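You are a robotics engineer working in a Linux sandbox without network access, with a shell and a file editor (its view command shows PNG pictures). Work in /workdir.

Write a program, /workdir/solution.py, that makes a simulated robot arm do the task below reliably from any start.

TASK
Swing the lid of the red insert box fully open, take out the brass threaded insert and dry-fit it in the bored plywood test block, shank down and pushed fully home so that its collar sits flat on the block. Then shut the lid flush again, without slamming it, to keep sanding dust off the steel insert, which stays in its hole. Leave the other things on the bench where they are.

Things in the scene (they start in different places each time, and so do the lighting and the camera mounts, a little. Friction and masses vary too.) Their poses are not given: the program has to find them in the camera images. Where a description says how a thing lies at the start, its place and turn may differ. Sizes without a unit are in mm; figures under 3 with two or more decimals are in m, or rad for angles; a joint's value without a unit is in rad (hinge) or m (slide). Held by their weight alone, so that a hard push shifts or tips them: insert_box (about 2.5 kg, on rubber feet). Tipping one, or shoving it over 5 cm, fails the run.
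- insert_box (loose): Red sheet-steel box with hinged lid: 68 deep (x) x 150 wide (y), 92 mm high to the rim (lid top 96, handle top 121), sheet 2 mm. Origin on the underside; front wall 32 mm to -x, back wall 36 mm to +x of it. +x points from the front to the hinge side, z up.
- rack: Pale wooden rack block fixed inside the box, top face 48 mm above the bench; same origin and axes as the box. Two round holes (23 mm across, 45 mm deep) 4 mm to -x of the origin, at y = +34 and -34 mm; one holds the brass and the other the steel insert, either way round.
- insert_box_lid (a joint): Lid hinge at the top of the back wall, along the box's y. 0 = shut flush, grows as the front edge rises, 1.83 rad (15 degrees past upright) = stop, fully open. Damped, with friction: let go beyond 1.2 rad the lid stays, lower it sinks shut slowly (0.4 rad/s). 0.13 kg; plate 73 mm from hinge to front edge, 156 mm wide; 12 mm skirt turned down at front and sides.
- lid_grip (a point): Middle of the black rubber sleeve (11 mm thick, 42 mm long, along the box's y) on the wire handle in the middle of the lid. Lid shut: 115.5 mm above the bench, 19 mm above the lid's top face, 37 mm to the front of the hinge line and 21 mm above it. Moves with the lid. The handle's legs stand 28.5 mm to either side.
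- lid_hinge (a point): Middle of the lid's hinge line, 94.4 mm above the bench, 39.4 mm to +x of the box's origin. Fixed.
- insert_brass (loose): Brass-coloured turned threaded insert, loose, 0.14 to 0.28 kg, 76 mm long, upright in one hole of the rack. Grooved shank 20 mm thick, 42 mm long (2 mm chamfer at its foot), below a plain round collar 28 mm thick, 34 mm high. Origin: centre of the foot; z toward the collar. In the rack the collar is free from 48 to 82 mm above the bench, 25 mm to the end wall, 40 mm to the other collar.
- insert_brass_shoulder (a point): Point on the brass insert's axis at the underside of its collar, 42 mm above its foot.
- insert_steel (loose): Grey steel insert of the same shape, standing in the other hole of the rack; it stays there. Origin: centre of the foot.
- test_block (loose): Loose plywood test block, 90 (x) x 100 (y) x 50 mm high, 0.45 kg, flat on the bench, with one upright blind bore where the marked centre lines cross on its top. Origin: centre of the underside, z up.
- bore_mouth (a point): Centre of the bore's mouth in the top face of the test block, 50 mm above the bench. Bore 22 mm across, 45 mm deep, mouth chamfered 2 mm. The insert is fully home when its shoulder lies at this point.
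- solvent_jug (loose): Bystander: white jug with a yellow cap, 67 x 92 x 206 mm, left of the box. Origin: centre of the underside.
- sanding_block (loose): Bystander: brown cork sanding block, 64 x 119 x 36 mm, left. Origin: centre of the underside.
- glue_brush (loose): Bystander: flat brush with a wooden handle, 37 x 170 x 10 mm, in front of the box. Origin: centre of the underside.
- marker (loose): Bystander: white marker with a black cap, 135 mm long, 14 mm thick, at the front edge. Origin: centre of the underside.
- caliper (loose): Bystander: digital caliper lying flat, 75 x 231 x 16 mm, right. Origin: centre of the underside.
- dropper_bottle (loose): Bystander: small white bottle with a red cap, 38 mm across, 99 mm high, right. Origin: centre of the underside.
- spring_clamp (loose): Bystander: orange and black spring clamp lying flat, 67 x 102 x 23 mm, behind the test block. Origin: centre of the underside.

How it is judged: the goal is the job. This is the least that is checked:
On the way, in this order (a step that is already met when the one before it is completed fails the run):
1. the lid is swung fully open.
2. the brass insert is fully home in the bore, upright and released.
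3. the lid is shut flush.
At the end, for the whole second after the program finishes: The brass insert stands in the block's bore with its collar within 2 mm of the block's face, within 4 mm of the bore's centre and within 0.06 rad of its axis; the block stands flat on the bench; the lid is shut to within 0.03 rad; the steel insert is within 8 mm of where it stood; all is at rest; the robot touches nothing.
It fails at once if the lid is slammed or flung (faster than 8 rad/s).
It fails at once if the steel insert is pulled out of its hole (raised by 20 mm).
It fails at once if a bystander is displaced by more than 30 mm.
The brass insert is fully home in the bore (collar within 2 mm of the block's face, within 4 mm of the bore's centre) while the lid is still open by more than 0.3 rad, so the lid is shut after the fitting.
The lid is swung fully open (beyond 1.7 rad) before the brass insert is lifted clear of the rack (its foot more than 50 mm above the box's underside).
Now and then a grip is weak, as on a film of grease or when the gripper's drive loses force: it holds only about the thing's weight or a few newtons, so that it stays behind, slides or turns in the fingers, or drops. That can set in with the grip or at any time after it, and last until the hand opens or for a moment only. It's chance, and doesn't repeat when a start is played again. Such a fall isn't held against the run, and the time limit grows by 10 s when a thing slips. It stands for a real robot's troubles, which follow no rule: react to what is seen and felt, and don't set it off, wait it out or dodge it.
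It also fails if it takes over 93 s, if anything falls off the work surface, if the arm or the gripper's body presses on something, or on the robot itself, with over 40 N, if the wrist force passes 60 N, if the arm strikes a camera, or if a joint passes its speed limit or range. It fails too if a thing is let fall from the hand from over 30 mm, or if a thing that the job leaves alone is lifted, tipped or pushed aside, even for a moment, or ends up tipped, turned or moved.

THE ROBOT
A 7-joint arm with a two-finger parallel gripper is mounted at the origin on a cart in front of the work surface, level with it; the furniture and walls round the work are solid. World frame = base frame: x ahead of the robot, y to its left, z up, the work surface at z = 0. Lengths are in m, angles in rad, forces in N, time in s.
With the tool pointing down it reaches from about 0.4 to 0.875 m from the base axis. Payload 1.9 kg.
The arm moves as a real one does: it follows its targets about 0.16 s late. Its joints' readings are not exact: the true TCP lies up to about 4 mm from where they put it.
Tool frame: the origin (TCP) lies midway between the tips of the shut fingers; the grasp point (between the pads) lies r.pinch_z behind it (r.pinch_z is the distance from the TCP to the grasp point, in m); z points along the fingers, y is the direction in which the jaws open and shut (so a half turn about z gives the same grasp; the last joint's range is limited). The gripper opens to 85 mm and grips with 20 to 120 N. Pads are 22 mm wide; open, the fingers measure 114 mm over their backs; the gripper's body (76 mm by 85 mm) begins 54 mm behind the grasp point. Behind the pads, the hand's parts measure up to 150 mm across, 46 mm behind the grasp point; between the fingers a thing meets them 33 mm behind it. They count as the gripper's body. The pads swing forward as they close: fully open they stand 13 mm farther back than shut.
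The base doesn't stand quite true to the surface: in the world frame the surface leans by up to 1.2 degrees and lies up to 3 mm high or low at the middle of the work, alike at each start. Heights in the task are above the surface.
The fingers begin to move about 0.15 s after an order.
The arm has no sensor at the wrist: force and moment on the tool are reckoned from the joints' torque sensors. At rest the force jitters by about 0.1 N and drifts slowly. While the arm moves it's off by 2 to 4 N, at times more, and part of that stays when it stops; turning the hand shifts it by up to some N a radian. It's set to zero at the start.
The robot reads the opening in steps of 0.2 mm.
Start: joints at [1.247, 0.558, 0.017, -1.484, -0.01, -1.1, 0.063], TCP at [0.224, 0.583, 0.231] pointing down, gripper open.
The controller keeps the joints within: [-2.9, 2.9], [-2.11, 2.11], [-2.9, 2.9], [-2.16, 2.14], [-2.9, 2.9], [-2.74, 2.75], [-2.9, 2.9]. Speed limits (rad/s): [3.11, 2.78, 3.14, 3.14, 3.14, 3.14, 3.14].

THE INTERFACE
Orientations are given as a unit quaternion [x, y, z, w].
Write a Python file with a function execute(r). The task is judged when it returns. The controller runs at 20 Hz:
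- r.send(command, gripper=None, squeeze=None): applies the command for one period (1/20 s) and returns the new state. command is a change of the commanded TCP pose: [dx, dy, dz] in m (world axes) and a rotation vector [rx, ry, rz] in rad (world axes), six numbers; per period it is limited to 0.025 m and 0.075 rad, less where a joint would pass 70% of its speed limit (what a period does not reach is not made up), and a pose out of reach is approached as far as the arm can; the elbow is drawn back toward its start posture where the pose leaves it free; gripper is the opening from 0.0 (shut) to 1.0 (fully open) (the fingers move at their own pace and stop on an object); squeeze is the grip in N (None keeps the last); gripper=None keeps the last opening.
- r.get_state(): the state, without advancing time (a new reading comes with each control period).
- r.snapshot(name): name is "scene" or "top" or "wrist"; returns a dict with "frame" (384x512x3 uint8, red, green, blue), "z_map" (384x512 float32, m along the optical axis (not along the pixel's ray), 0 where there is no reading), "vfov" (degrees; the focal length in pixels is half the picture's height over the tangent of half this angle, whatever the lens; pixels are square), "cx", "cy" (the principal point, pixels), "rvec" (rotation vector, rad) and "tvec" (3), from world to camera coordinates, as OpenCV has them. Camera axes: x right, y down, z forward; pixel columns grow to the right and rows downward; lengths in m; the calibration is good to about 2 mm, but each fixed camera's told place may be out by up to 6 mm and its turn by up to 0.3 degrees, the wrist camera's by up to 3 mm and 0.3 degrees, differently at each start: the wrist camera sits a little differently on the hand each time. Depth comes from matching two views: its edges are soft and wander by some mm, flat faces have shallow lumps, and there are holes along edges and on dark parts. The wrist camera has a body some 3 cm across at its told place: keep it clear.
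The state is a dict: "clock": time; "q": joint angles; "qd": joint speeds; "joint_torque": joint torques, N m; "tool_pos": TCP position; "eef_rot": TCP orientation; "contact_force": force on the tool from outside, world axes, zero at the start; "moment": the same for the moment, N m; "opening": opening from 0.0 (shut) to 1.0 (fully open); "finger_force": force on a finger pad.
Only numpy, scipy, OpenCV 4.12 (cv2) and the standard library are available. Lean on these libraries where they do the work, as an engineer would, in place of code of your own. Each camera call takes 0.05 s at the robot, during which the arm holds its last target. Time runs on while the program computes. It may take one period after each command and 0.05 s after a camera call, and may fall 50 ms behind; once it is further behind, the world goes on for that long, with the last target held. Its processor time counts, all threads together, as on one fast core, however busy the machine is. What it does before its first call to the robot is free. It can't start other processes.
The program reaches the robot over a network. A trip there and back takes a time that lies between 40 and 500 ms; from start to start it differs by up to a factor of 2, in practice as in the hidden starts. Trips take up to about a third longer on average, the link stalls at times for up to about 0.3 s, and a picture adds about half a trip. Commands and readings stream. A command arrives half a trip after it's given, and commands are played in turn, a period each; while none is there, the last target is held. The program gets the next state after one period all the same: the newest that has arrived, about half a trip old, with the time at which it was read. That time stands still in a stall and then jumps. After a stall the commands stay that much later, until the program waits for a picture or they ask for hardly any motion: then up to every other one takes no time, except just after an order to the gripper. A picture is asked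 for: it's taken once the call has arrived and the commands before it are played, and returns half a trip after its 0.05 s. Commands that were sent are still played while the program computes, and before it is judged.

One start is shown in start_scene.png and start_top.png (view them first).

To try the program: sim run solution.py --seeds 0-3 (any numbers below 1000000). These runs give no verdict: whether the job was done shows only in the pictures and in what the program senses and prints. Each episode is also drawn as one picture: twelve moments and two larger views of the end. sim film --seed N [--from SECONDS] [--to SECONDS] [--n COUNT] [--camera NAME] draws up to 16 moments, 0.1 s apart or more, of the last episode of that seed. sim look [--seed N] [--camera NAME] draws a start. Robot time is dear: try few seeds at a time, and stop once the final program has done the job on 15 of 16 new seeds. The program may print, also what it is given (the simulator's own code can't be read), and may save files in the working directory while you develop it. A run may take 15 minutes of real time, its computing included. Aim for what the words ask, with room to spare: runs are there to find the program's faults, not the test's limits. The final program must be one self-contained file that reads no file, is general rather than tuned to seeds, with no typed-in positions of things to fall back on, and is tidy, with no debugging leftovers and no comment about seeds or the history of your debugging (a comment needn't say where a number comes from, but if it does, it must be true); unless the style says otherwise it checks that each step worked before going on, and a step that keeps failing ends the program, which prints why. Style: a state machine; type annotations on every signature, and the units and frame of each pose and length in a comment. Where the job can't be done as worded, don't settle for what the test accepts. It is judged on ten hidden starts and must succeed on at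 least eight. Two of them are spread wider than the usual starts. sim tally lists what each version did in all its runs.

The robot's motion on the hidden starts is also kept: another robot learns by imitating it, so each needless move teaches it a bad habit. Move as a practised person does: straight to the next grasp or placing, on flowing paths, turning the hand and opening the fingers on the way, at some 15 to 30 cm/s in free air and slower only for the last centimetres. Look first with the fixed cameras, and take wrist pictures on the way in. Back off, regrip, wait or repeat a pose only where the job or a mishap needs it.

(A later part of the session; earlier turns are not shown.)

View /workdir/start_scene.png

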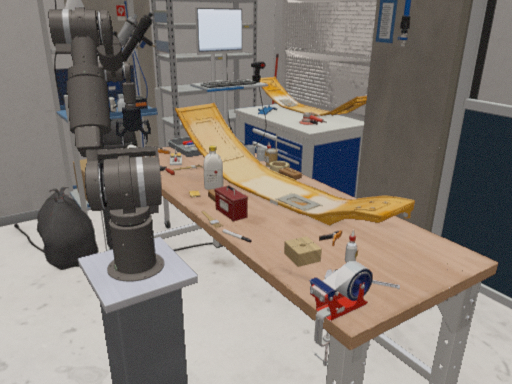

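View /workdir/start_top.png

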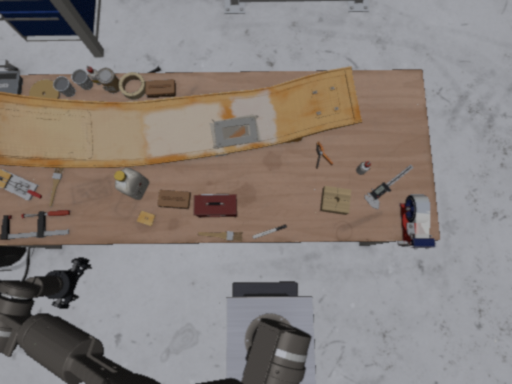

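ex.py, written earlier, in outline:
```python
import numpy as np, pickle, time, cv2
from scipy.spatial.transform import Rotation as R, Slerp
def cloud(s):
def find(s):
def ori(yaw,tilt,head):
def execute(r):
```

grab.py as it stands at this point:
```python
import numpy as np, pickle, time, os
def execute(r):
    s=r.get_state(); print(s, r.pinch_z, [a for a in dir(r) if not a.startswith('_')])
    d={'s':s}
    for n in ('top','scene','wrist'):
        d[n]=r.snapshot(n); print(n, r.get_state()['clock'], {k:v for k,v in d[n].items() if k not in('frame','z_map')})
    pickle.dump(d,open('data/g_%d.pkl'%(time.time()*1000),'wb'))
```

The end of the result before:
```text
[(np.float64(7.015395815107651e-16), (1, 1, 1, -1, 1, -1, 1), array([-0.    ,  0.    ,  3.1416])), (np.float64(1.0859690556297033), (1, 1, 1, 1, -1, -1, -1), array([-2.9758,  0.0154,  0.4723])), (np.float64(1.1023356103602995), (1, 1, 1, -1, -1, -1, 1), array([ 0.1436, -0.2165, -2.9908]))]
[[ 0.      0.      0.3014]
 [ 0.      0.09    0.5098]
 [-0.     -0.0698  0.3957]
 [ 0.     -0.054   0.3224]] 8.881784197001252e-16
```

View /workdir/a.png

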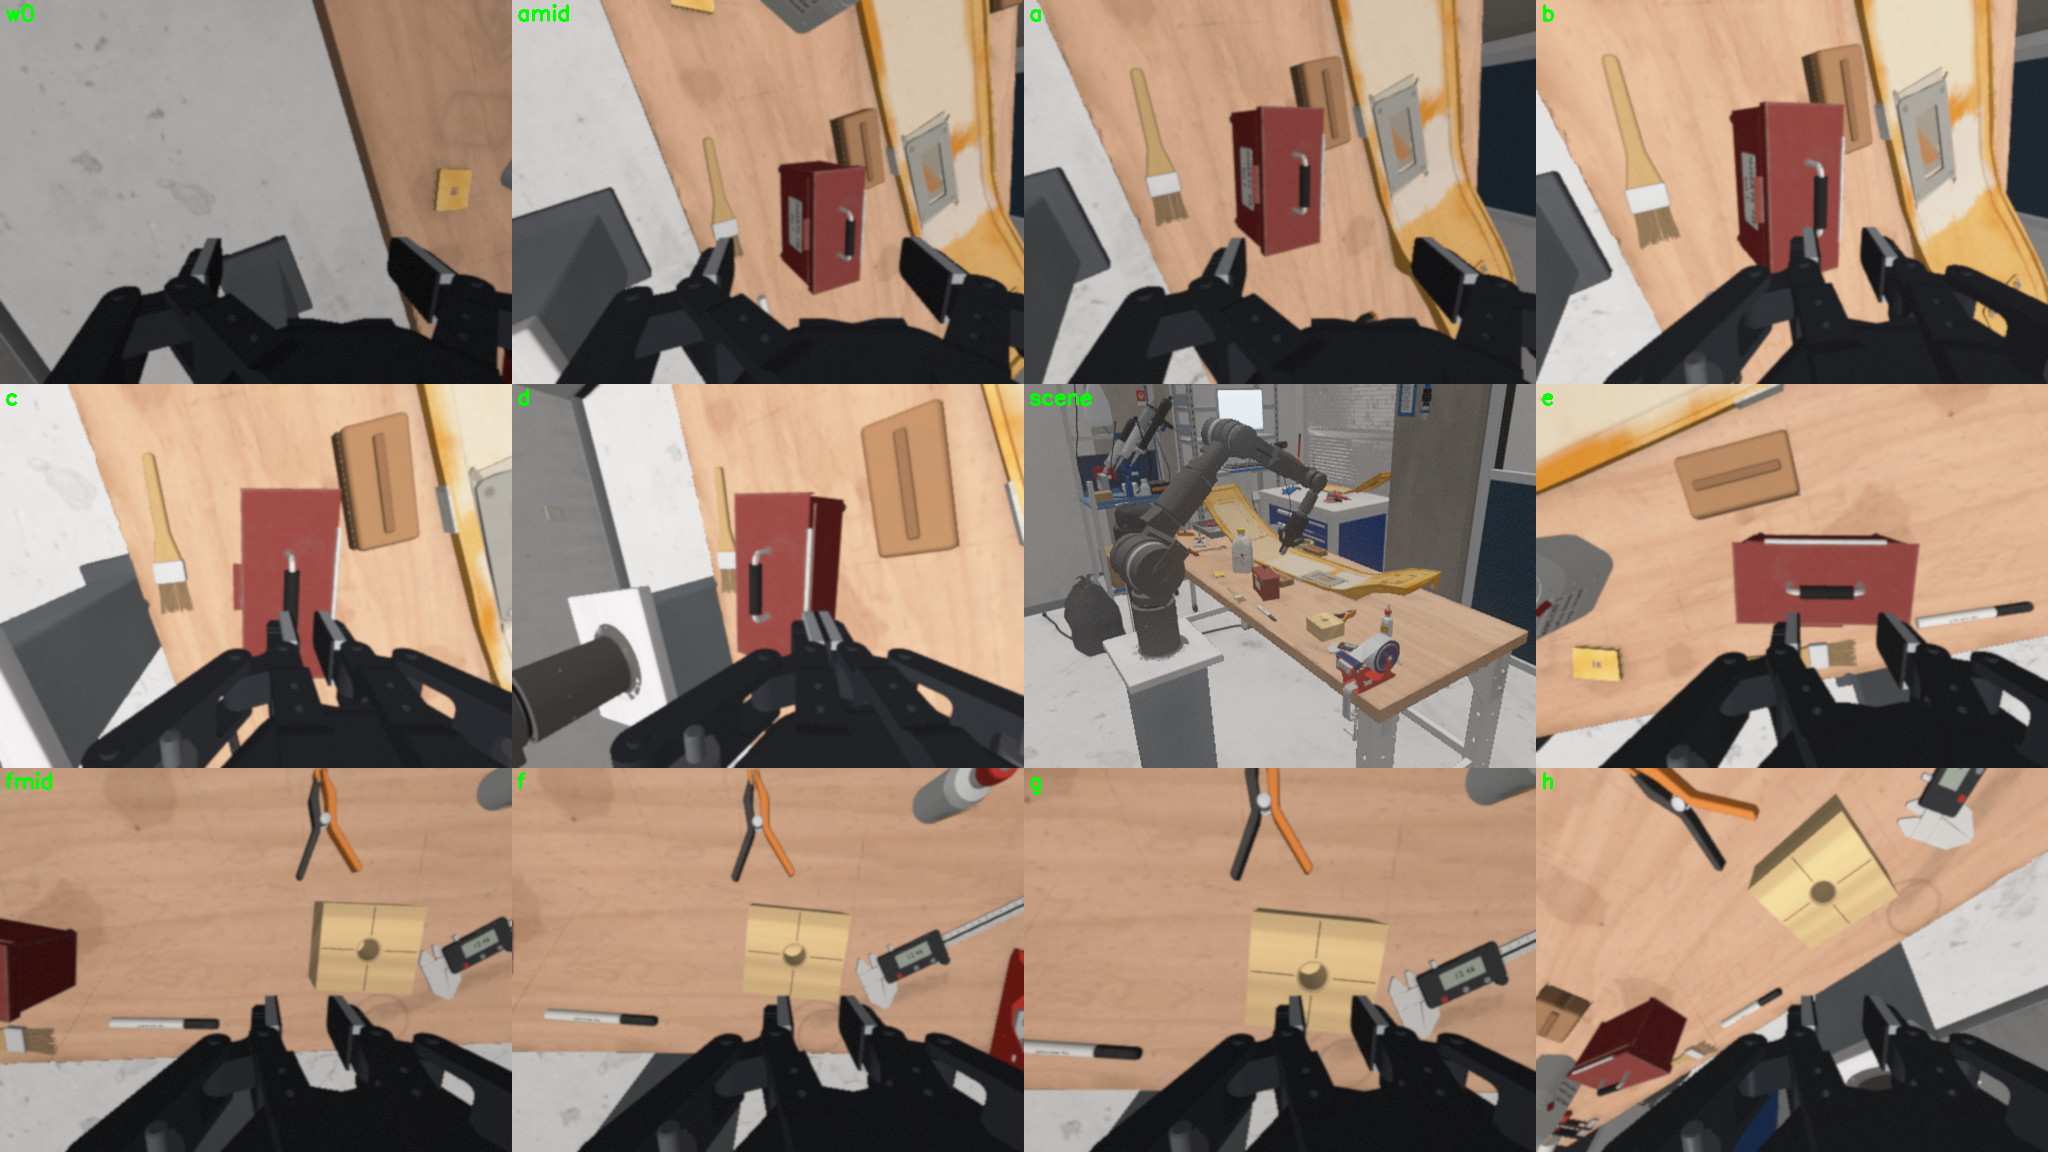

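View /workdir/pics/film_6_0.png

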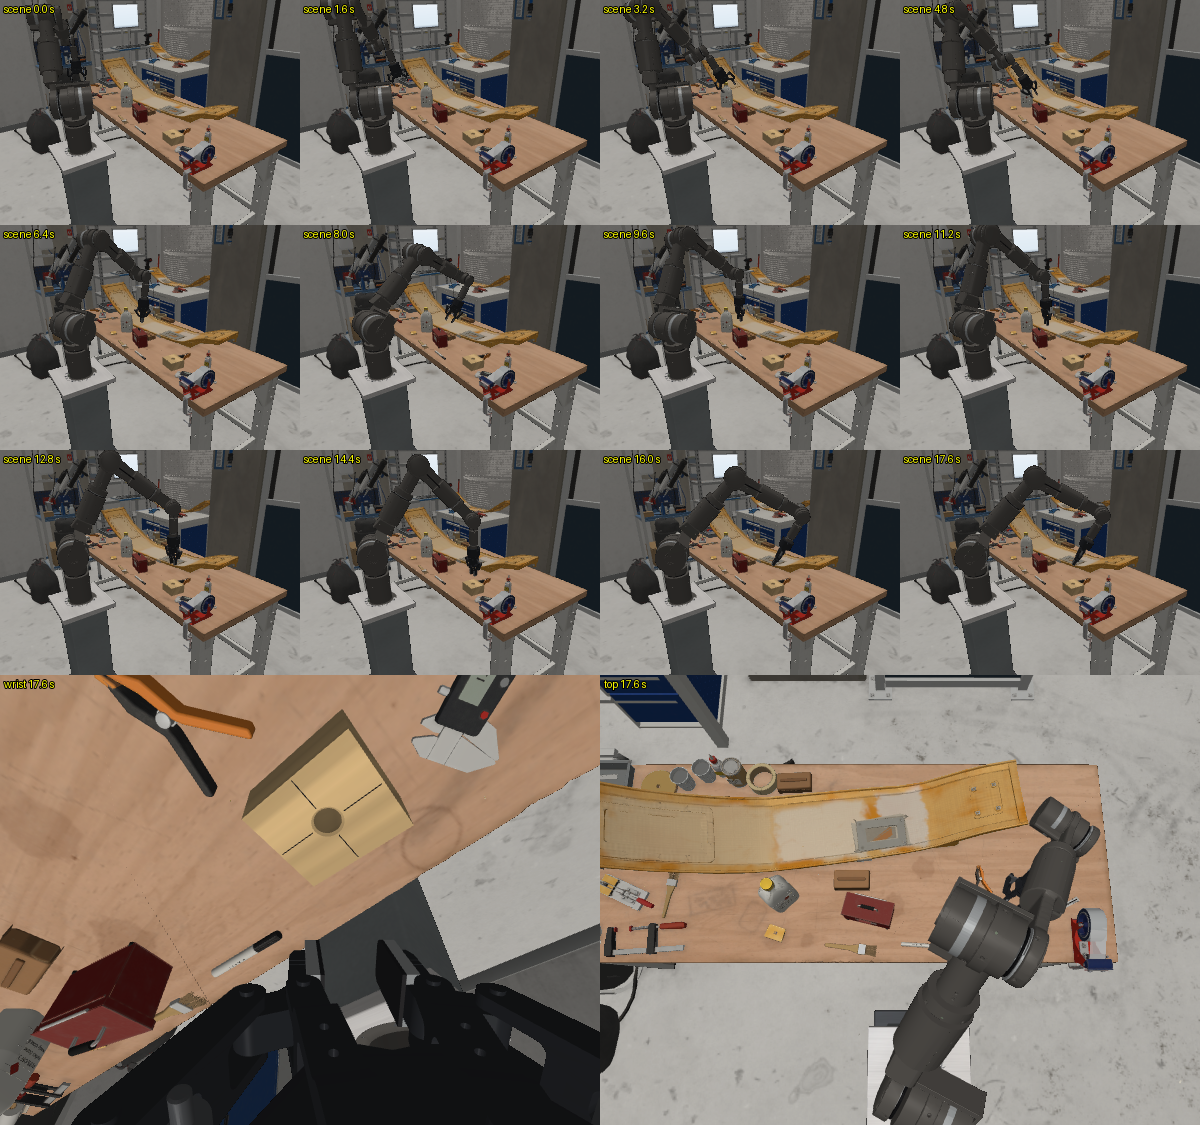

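```bash
cd /workdir; cat > v2.py <<'E'
import pickle,glob,numpy as np,cv2
from scipy.spatial.transform import Rotation as R
from ex import cloud
np.set_printoptions(precision=4,suppress=True,linewidth=150)
rows=[]
for f in sorted(glob.glob('data/g_*')):
    d=pickle.load(open(f,'rb'));s=d['wrist'];st=d['s'];o=R.from_quat(st['eef_rot'])
    K=192/np.tan(np.radians(s['vfov'])/2)
    def pr(p):
        c=R.from_rotvec(s['rvec']).apply(o.apply(p)+st['tool_pos'])+s['tvec'];return c[:2]/c[2]*K+[s['cx'],s['cy']]
    row=[]
    for sg,u0 in((-1,170),(1,380)):
        im=cv2.resize(s['frame'][225:325,u0:u0+80,::-1],None,fx=5,fy=5,interpolation=cv2.INTER_CUBIC)
        im=(255*(im/255.)**.6).astype('u1')
        for x in(-.011,.011):
            for y in(.0425,.05):
                for z in(-.013,-.0505):
                    p=(pr([x,sg*y,z])-[u0,225]+.5)*5;cv2.circle(im,tuple(p.astype(int)),2,(0,0,255),-1)
        row.append(im)
    rows.append(np.hstack(row))
cv2.imwrite('a.png',np.vstack([np.hstack(rows[:2]),np.hstack(rows[2:])]))
d=pickle.load(open('data/e_0.5118.pkl','rb'));ims=[]
for n,s,st in d['pics']:
    if n in('amid','b','c','e','g'):
        h=cloud(s)[...,2];h=cv2.applyColorMap(np.clip((h+.01)/.22*255,0,255).astype('u1'),cv2.COLORMAP_TURBO);h[s['z_map']==0]=0;ims.append(h)
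    if n=='c': c=s['frame'][...,::-1]
ims.append(cv2.resize(c[90:282,160:416],None,fx=2,fy=2,interpolation=cv2.INTER_CUBIC))
cv2.imwrite('b.png',np.vstack([np.hstack(ims[:3]),np.hstack(ims[3:])]))
E
python3 v2.py
```

View /workdir/a.png

View /workdir/b.png

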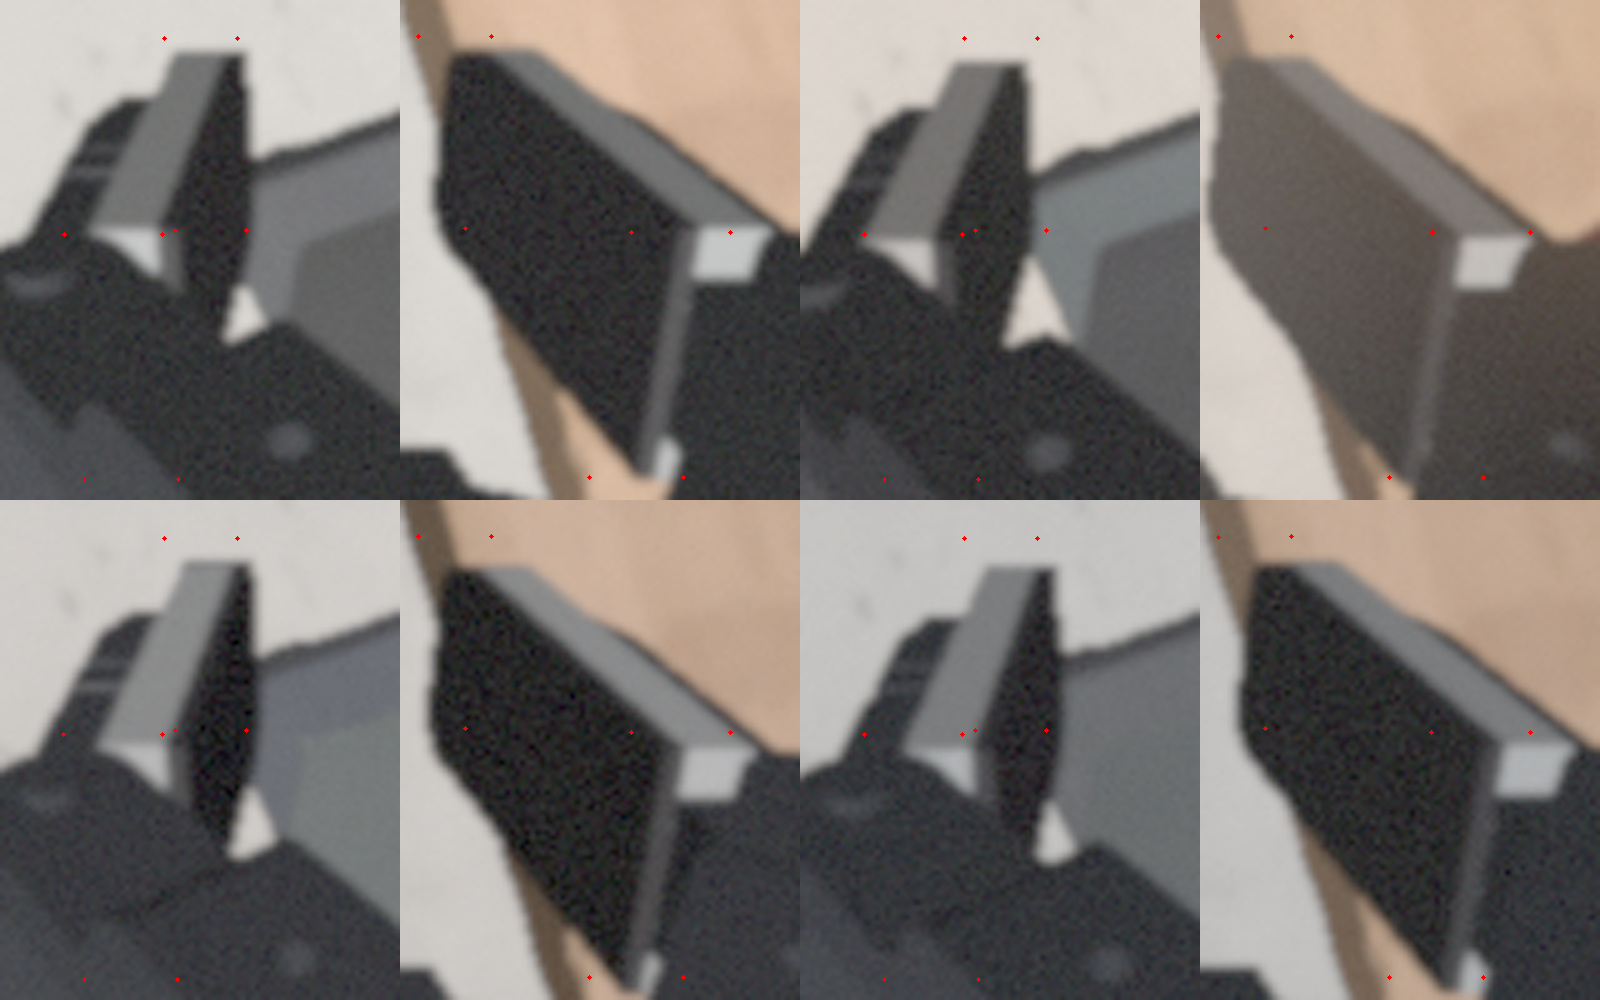

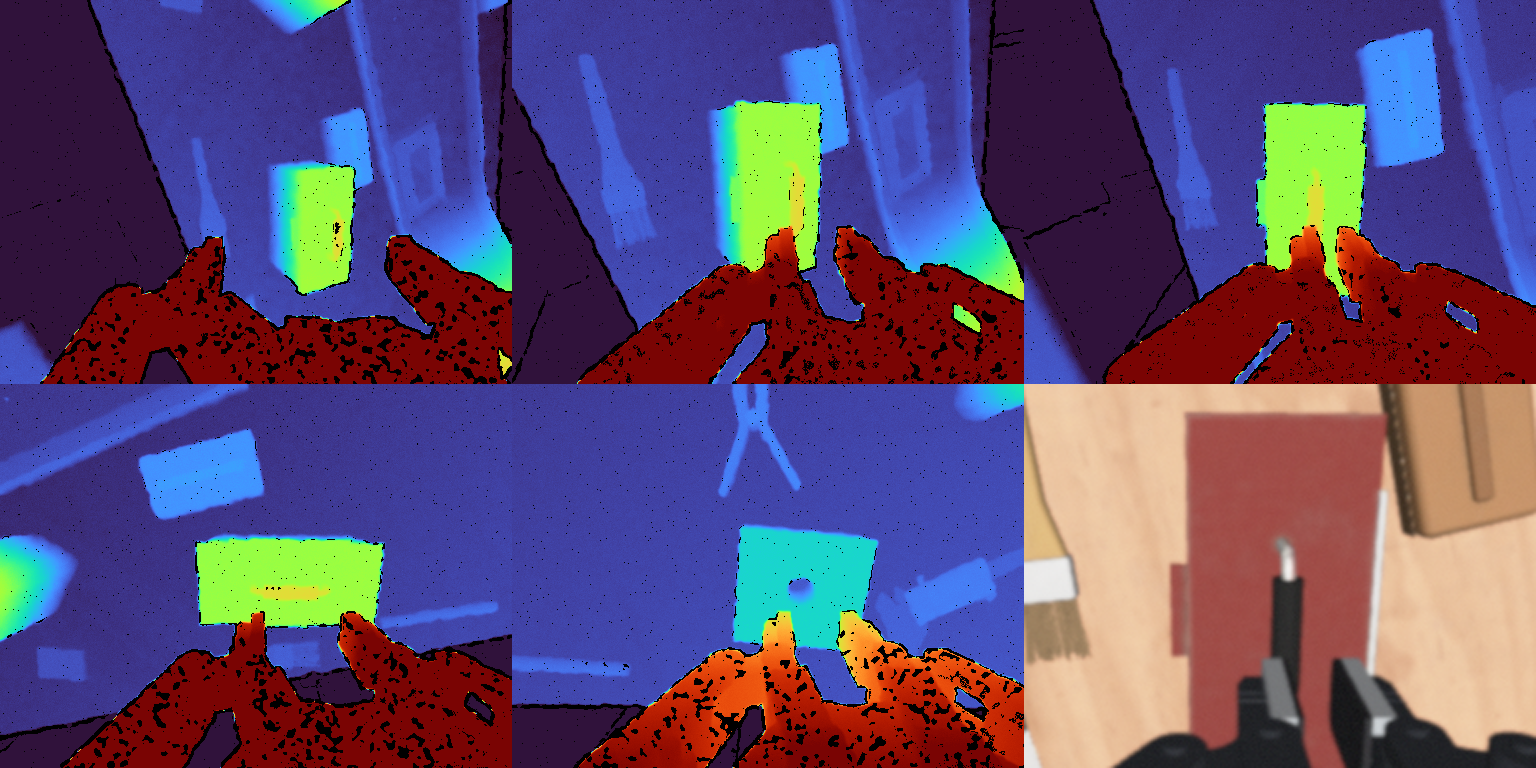

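```bash
cd /workdir; cat > v3.py <<'E'
import pickle,glob,numpy as np,cv2
from scipy.spatial.transform import Rotation as R
from ex import cloud
np.set_printoptions(precision=4,suppress=True,linewidth=150)
C=np.array([0.0668,-0.0204,-0.1436])
rows=[]
for f in sorted(glob.glob('data/e_*')):
    d=pickle.load(open(f,'rb'));row=[]
    for n,s,st in d['pics']:
        if n=='scene':continue
        P=cloud(s);ok=s['z_map']>0
        Q=P[ok&(P[...,0]>.4)&(abs(P[...,2]-.005)<.02)][::3];A=np.c_[Q[:,:2]-[.5,0],np.ones(len(Q))];m=np.ones(len(Q),bool)
        for t in(.006,.004,.002,.002,.002):
            c=np.linalg.lstsq(A[m],Q[m,2],rcond=None)[0];m=abs(A@c-Q[:,2])<t
        h=P[...,2]-(P[...,:2]-[.5,0])@c[:2]-c[2]
        l=ok&(abs(h-.096)<.006)&(np.linalg.norm(P[...,:2]-d['b'][:2],axis=-1)<.06)
        k=ok&(abs(h-.05)<.006)&(np.linalg.norm(P[...,:2]-d['k'][:2],axis=-1)<.04)
        print(n,c,(A@c-Q[:,2])[m].std().round(5),[(np.median(h[x]).round(4),np.median(P[x][:,2]).round(4)) for x in(l,k) if x.sum()>50])
        if n in('a','b','d'):
            o=R.from_quat(st['eef_rot']);T=o.inv().apply(P[ok]-st['tool_pos']);T=T[(T[:,2]<.01)&(abs(T[:,0])<.045)]
            im=np.full((450,660,3),255,'u1')
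            for y in range(-80,81,10):cv2.line(im,(330+y*4,0),(330+y*4,450),(200,200,200) if y else (0,0,0))
            for z in range(-100,1,10):cv2.line(im,(0,410+z*4),(660,410+z*4),(200,200,200) if z else (0,0,0))
            u=(330+T[:,1]*4000).astype(int).clip(0,659);v=(410+T[:,2]*4000).astype(int).clip(0,449)
            im[v,u]=cv2.applyColorMap(np.clip((T[:,0]+.02)/.06*255,0,255).astype('u1')[:,None],cv2.COLORMAP_JET)[:,0]
            row.append(im)
    rows.append(np.hstack(row))
cv2.imwrite('a.png',np.vstack(rows))
E
python3 v3.py
```

View /workdir/a.png

```text
w0 [-0.0158 -0.0127 -0.0008] 0.00081 [(np.float64(0.0966), np.float64(0.094))]
amid [ 0.0002 -0.0102 -0.0003] 0.00105 [(np.float64(0.098), np.float64(0.095))]
a [ 0.0049 -0.0073 -0.0004] 0.00107 [(np.float64(0.0984), np.float64(0.0957))]
b [ 0.0037 -0.0074 -0.0008] 0.00104 [(np.float64(0.0983), np.float64(0.0952))]
c [-0.0131 -0.0161  0.0011] 0.00076 [(np.float64(0.097), np.float64(0.0943))]
d [-0.0136 -0.017   0.0005] 0.00081 [(np.float64(0.097), np.float64(0.0936))]
e [-0.0146 -0.0137  0.0004] 0.00076 [(np.float64(0.0969), np.float64(0.0945))]
fmid [-0.0152 -0.0148  0.0005] 0.00075 [(np.float64(0.0502), np.float64(0.0536))]
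f [-0.0156 -0.0146  0.0004] 0.00075 [(np.float64(0.0502), np.float64(0.0535))]
g [-0.0155 -0.0144  0.0005] 0.0007 [(np.float64(0.0502), np.float64(0.0535))]
h [-0.0161 -0.0145 -0.0002] 0.00077 [(np.float64(0.0969), np.float64(0.0939)), (np.float64(0.0501), np.float64(0.0528))]
w0 [-0.0194 -0.0113  0.0024] 0.00079 []
amid [-0.0038 -0.01    0.0053] 0.00102 [(np.float64(0.0955), np.float64(0.0991))]
a [-0.0043 -0.008   0.0055] 0.00102 [(np.float64(0.0956), np.float64(0.0998))]
b [-0.0032 -0.0148  0.0068] 0.00097 [(np.float64(0.0949), np.float64(0.099))]
c [-0.0135 -0.0116  0.0037] 0.0008 [(np.float64(0.0957), np.float64(0.0972))]
d [-0.0179 -0.0149  0.0023] 0.00079 [(np.float64(0.0957), np.float64(0.0952))]
e [-0.0134 -0.0104  0.0038] 0.00076 [(np.float64(0.0957), np.float64(0.0976))]
fmid [-0.015  -0.0103  0.0049] 0.00075 [(np.float64(0.0496), np.float64(0.0571))]
f [-0.0156 -0.0101  0.0051] 0.00074 [(np.float64(0.0496), np.float64(0.0572))]
g [-0.0155 -0.01    0.0045] 0.0007 [(np.float64(0.0496), np.float64(0.0565))]
h [-0.0142 -0.0118  0.0037] 0.00077 [(np.float64(0.0956), np.float64(0.0972)), (np.float64(0.0495), np.float64(0.0561))]
```

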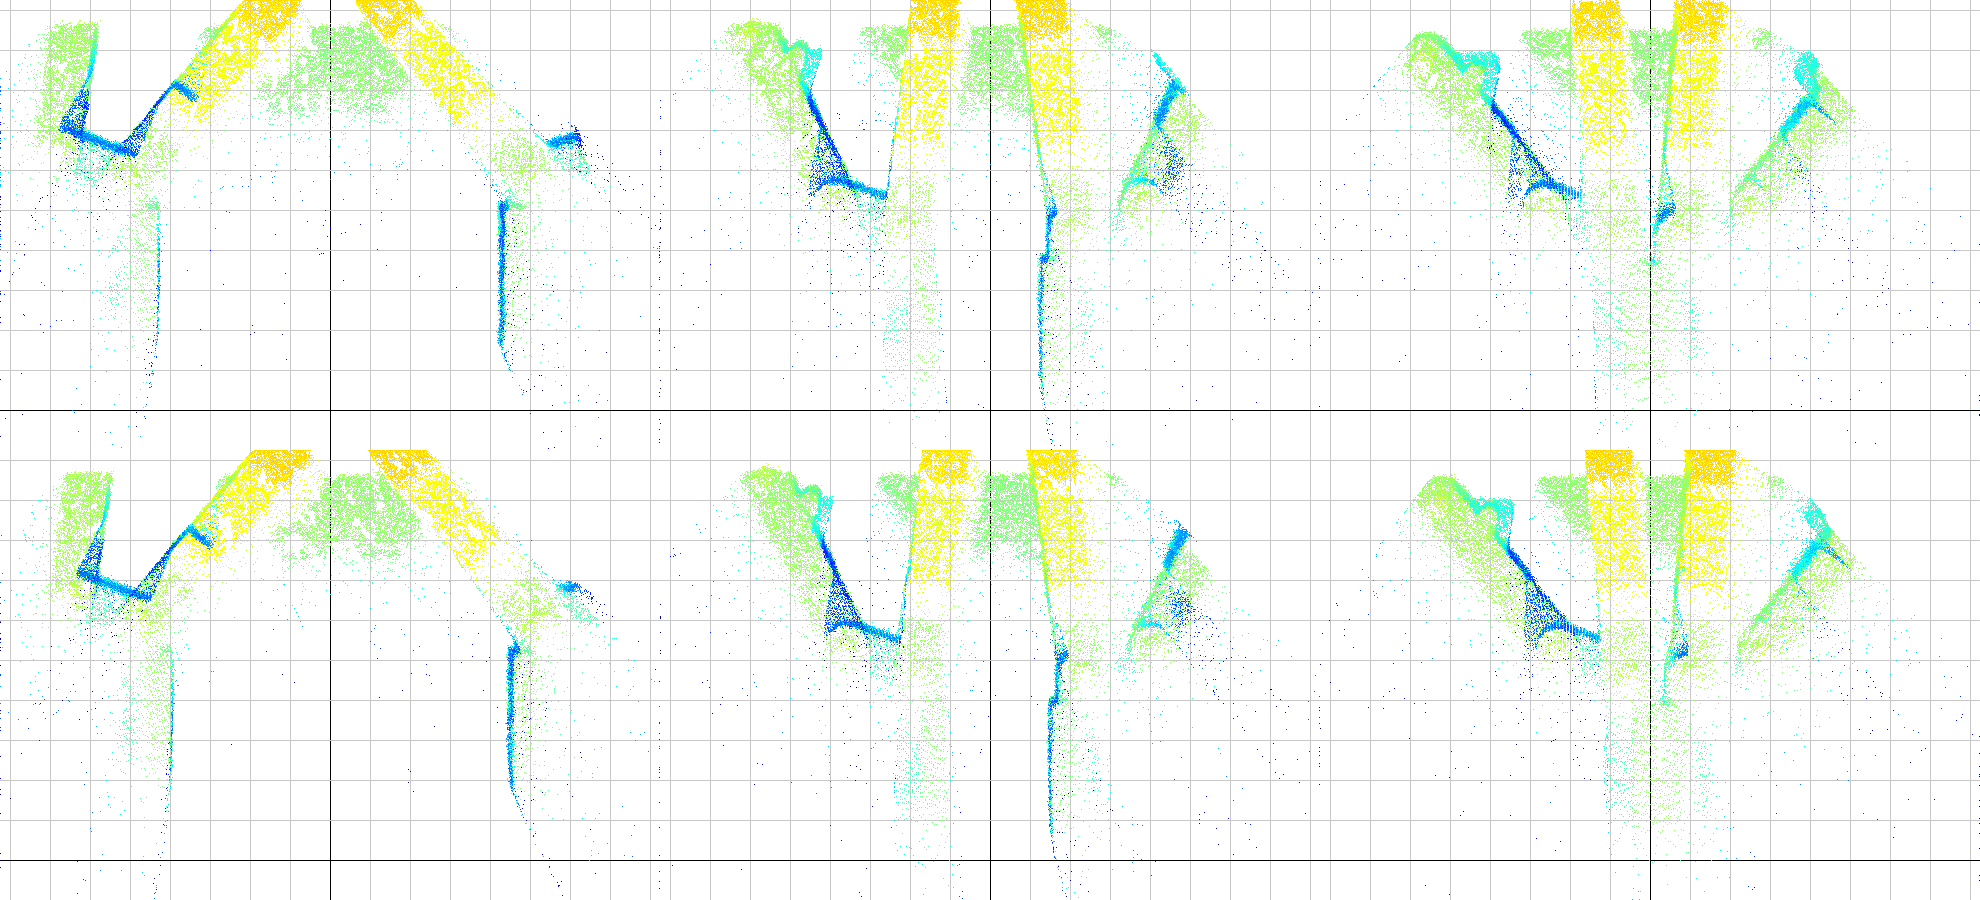

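```bash
cd /workdir; cat > plot.py <<'E'
import numpy as np,cv2
def plot(t,ys,title='',W=1800,H=260,lim=None):
    ys=np.asarray(ys,float).reshape(len(t),-1);im=np.full((H,W,3),255,'u1');t=np.asarray(t)
    lo,hi=lim or (ys.min(),ys.max());hi+=1e-9
    X=lambda t_:(60+(t_-t[0])/(t[-1]-t[0])*(W-70));Y=lambda y:H-15-(y-lo)/(hi-lo)*(H-30)
    for v in np.linspace(lo,hi,5):cv2.line(im,(60,int(Y(v))),(W,int(Y(v))),(220,)*3);cv2.putText(im,'%.3g'%v,(0,int(Y(v))+4),0,.45,0)
    for v in range(int(t[0])+1,int(t[-1])+1):cv2.line(im,(int(X(v)),0),(int(X(v)),H),(220,)*3);cv2.putText(im,str(v),(int(X(v)),H-2),0,.4,0)
    cs=[(0,0,255),(0,160,0),(255,0,0),(0,0,0),(200,0,200),(0,160,200),(160,160,0)]
    for i in range(ys.shape[1]):cv2.polylines(im,[np.c_[X(t),Y(ys[:,i]).clip(-5,H+5)].astype('i4')],False,cs[i],1,cv2.LINE_AA)
    cv2.putText(im,title,(70,14),0,.5,0);return im
E
cat > v4.py <<'E'
import pickle,numpy as np,cv2
from plot import plot
d=pickle.load(open('data/e_0.5118.pkl','rb'));L=d['log']
t=np.array([l[0]['clock'] for l in L]);p=np.array([l[0]['tool_pos'] for l in L]);c=np.array([l[1] for l in L]);F=np.array([l[0]['contact_force'] for l in L])
print(np.round(np.diff(t),3)[:120])
ims=[]
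for k in(3,4,5):
    e=np.zeros_like(p);e[k:]=p[k:]-c[:-k];ims.append(plot(t,e*1e3,'err lag %d'%k,lim=(-8,8)))
ims+=[plot(t,F,'F'),plot(t,[l[0]['opening'] for l in L],'open'),plot(t,[l[0]['q'] for l in L],'q')]
cv2.imwrite('a.png',np.vstack(ims))
E
python3 v4.py
```

View /workdir/a.png

```text
[0.05  0.05  0.05  0.05  0.05  0.05  0.05  0.05  0.042 0.058 0.05  0.05
 0.042 0.058 0.05  0.05  0.05  0.05  0.05  0.05  0.05  0.05  0.042 0.058
 0.05  0.05  0.05  0.05  0.05  0.05  0.05  0.05  0.05  0.05  0.05  0.05
 0.192 0.05  0.05  0.05  0.05  0.05  0.05  0.05  0.05  0.05  0.05  0.05
 0.05  0.05  0.042 0.058 0.05  0.05  0.05  0.05  0.2   0.05  0.05  0.05
 0.05  0.05  0.05  0.05  0.05  0.05  0.05  0.05  0.05  0.05  0.05  0.05
 0.042 0.058 0.05  0.05  0.05  0.2   0.05  0.05  0.05  0.05  0.05  0.05
 0.05  0.05  0.05  0.05  0.05  0.05  0.05  0.05  0.05  0.05  0.05  0.05
 0.05  0.05  0.05  0.05  0.05  0.192 0.05  0.05  0.05  0.05  0.05  0.05
 0.05  0.05  0.05  0.05  0.05  0.05  0.05  0.05  0.05  0.05  0.05  0.042]
```

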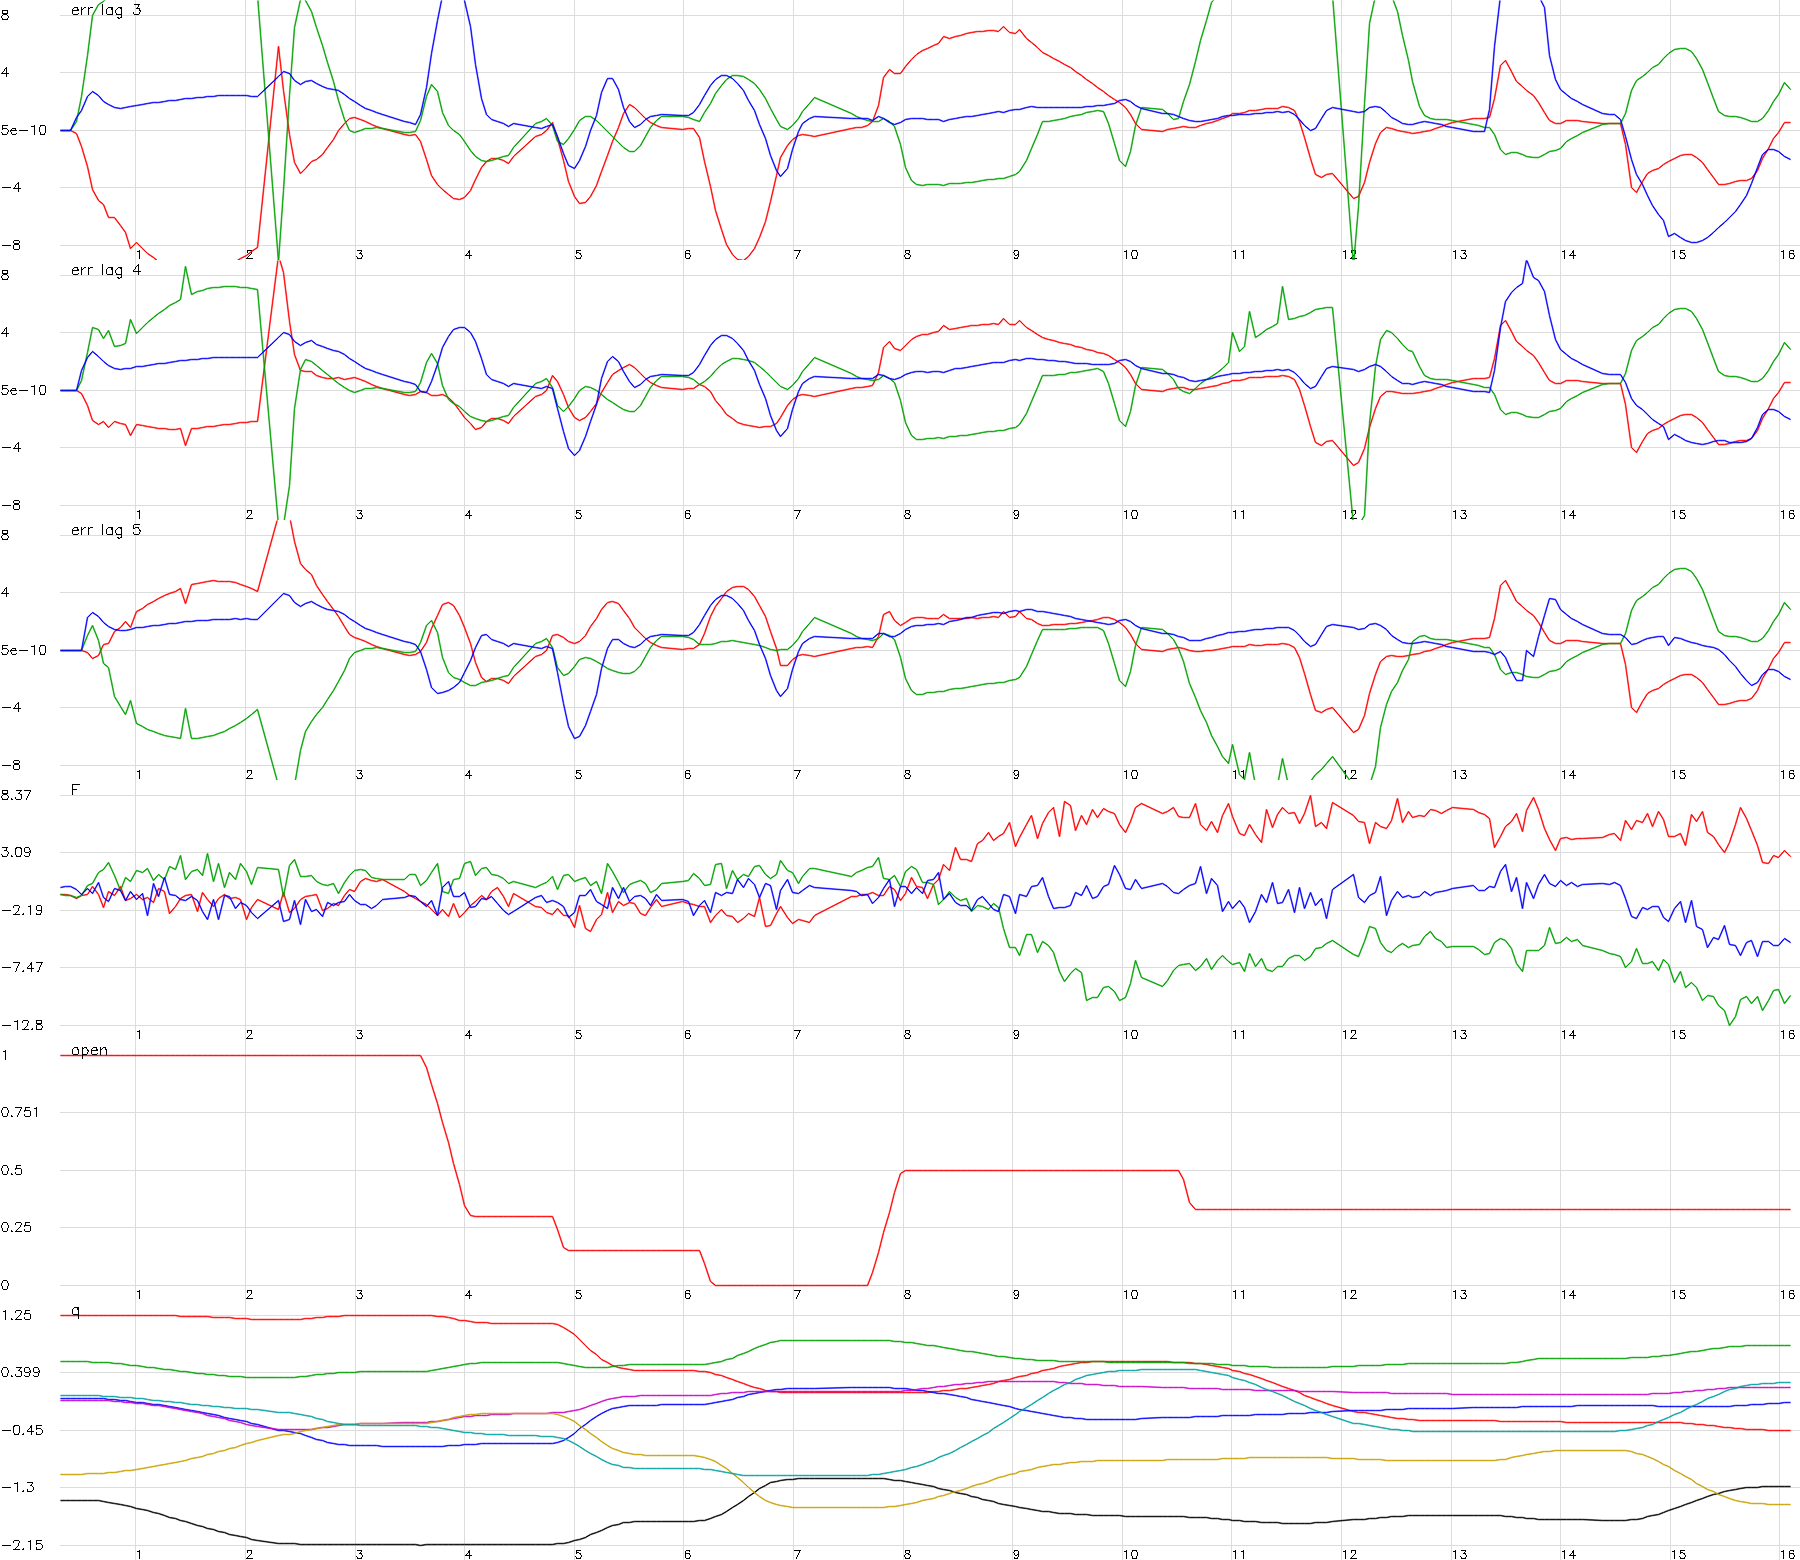

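```bash
cd /workdir; sed -i 's/; print(s, r.pinch_z.*$//; s/; print(n, r.get_state.*$//' grab.py; sim run grab.py --seeds 4-15 | grep -c ran; cat > v5.py <<'E'
import pickle,glob,numpy as np,cv2
from ex import find
np.set_printoptions(precision=3,suppress=True,linewidth=150)
ims=[];w=[]
for f in sorted(glob.glob('data/g_*')):
    d=pickle.load(open(f,'rb'));c,((b,y),(k,ky))=find(d['top']);print(b,round(y,2),np.hypot(*b[:2]).round(3),k,np.hypot(*k[:2]).round(3))
    ims.append(cv2.resize(d['top']['frame'][130:260,110:410,::-1],None,fx=1.6,fy=1.6));w.append(cv2.resize(d['wrist']['frame'][220:330,170:470,::-1],None,fx=1.6,fy=1.6))
cv2.imwrite('a.png',np.vstack([np.hstack(x[i:i+4]) for x in(ims,w) for i in range(0,16,4)]))
E
python3 v5.py
```

View /workdir/a.png

```text
12
[0.579 0.025 0.002] 0.03 0.58 [ 0.486 -0.149  0.005] 0.508
[0.436 0.266 0.002] 0.28 0.51 [ 0.436 -0.132  0.003] 0.456
[0.6   0.174 0.011] -0.22 0.625 [ 0.632 -0.188  0.014] 0.66
[0.512 0.16  0.007] -0.23 0.536 [ 0.496 -0.246  0.011] 0.554
[0.592 0.016 0.001] -0.16 0.592 [ 0.496 -0.173  0.003] 0.525
[ 0.615  0.138 -0.01 ] -0.12 0.63 [ 0.528 -0.05  -0.008] 0.531
[ 0.589  0.216 -0.001] 0.01 0.627 [ 0.489 -0.081  0.002] 0.495
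[ 0.493  0.136 -0.003] -0.02 0.511 [ 0.573 -0.232  0.   ] 0.618
[0.553 0.126 0.006] 0.22 0.568 [ 0.44  -0.191  0.009] 0.479
[0.463 0.159 0.006] 0.25 0.49 [ 0.607 -0.207  0.01 ] 0.641
[ 0.479  0.151 -0.006] -0.13 0.502 [ 0.6   -0.08  -0.005] 0.605
[0.462 0.141 0.004] 0.02 0.483 [ 0.592 -0.354  0.008] 0.69
[ 0.446  0.122 -0.003] -0.12 0.463 [ 0.58  -0.216 -0.   ] 0.619
[ 0.549  0.225 -0.005] -0.16 0.593 [ 0.509 -0.176 -0.002] 0.538
[ 0.544  0.127 -0.009] -0.17 0.558 [ 0.529 -0.176 -0.007] 0.558
[ 0.514 -0.002  0.005] 0.29 0.514 [ 0.435 -0.145  0.007] 0.459
```

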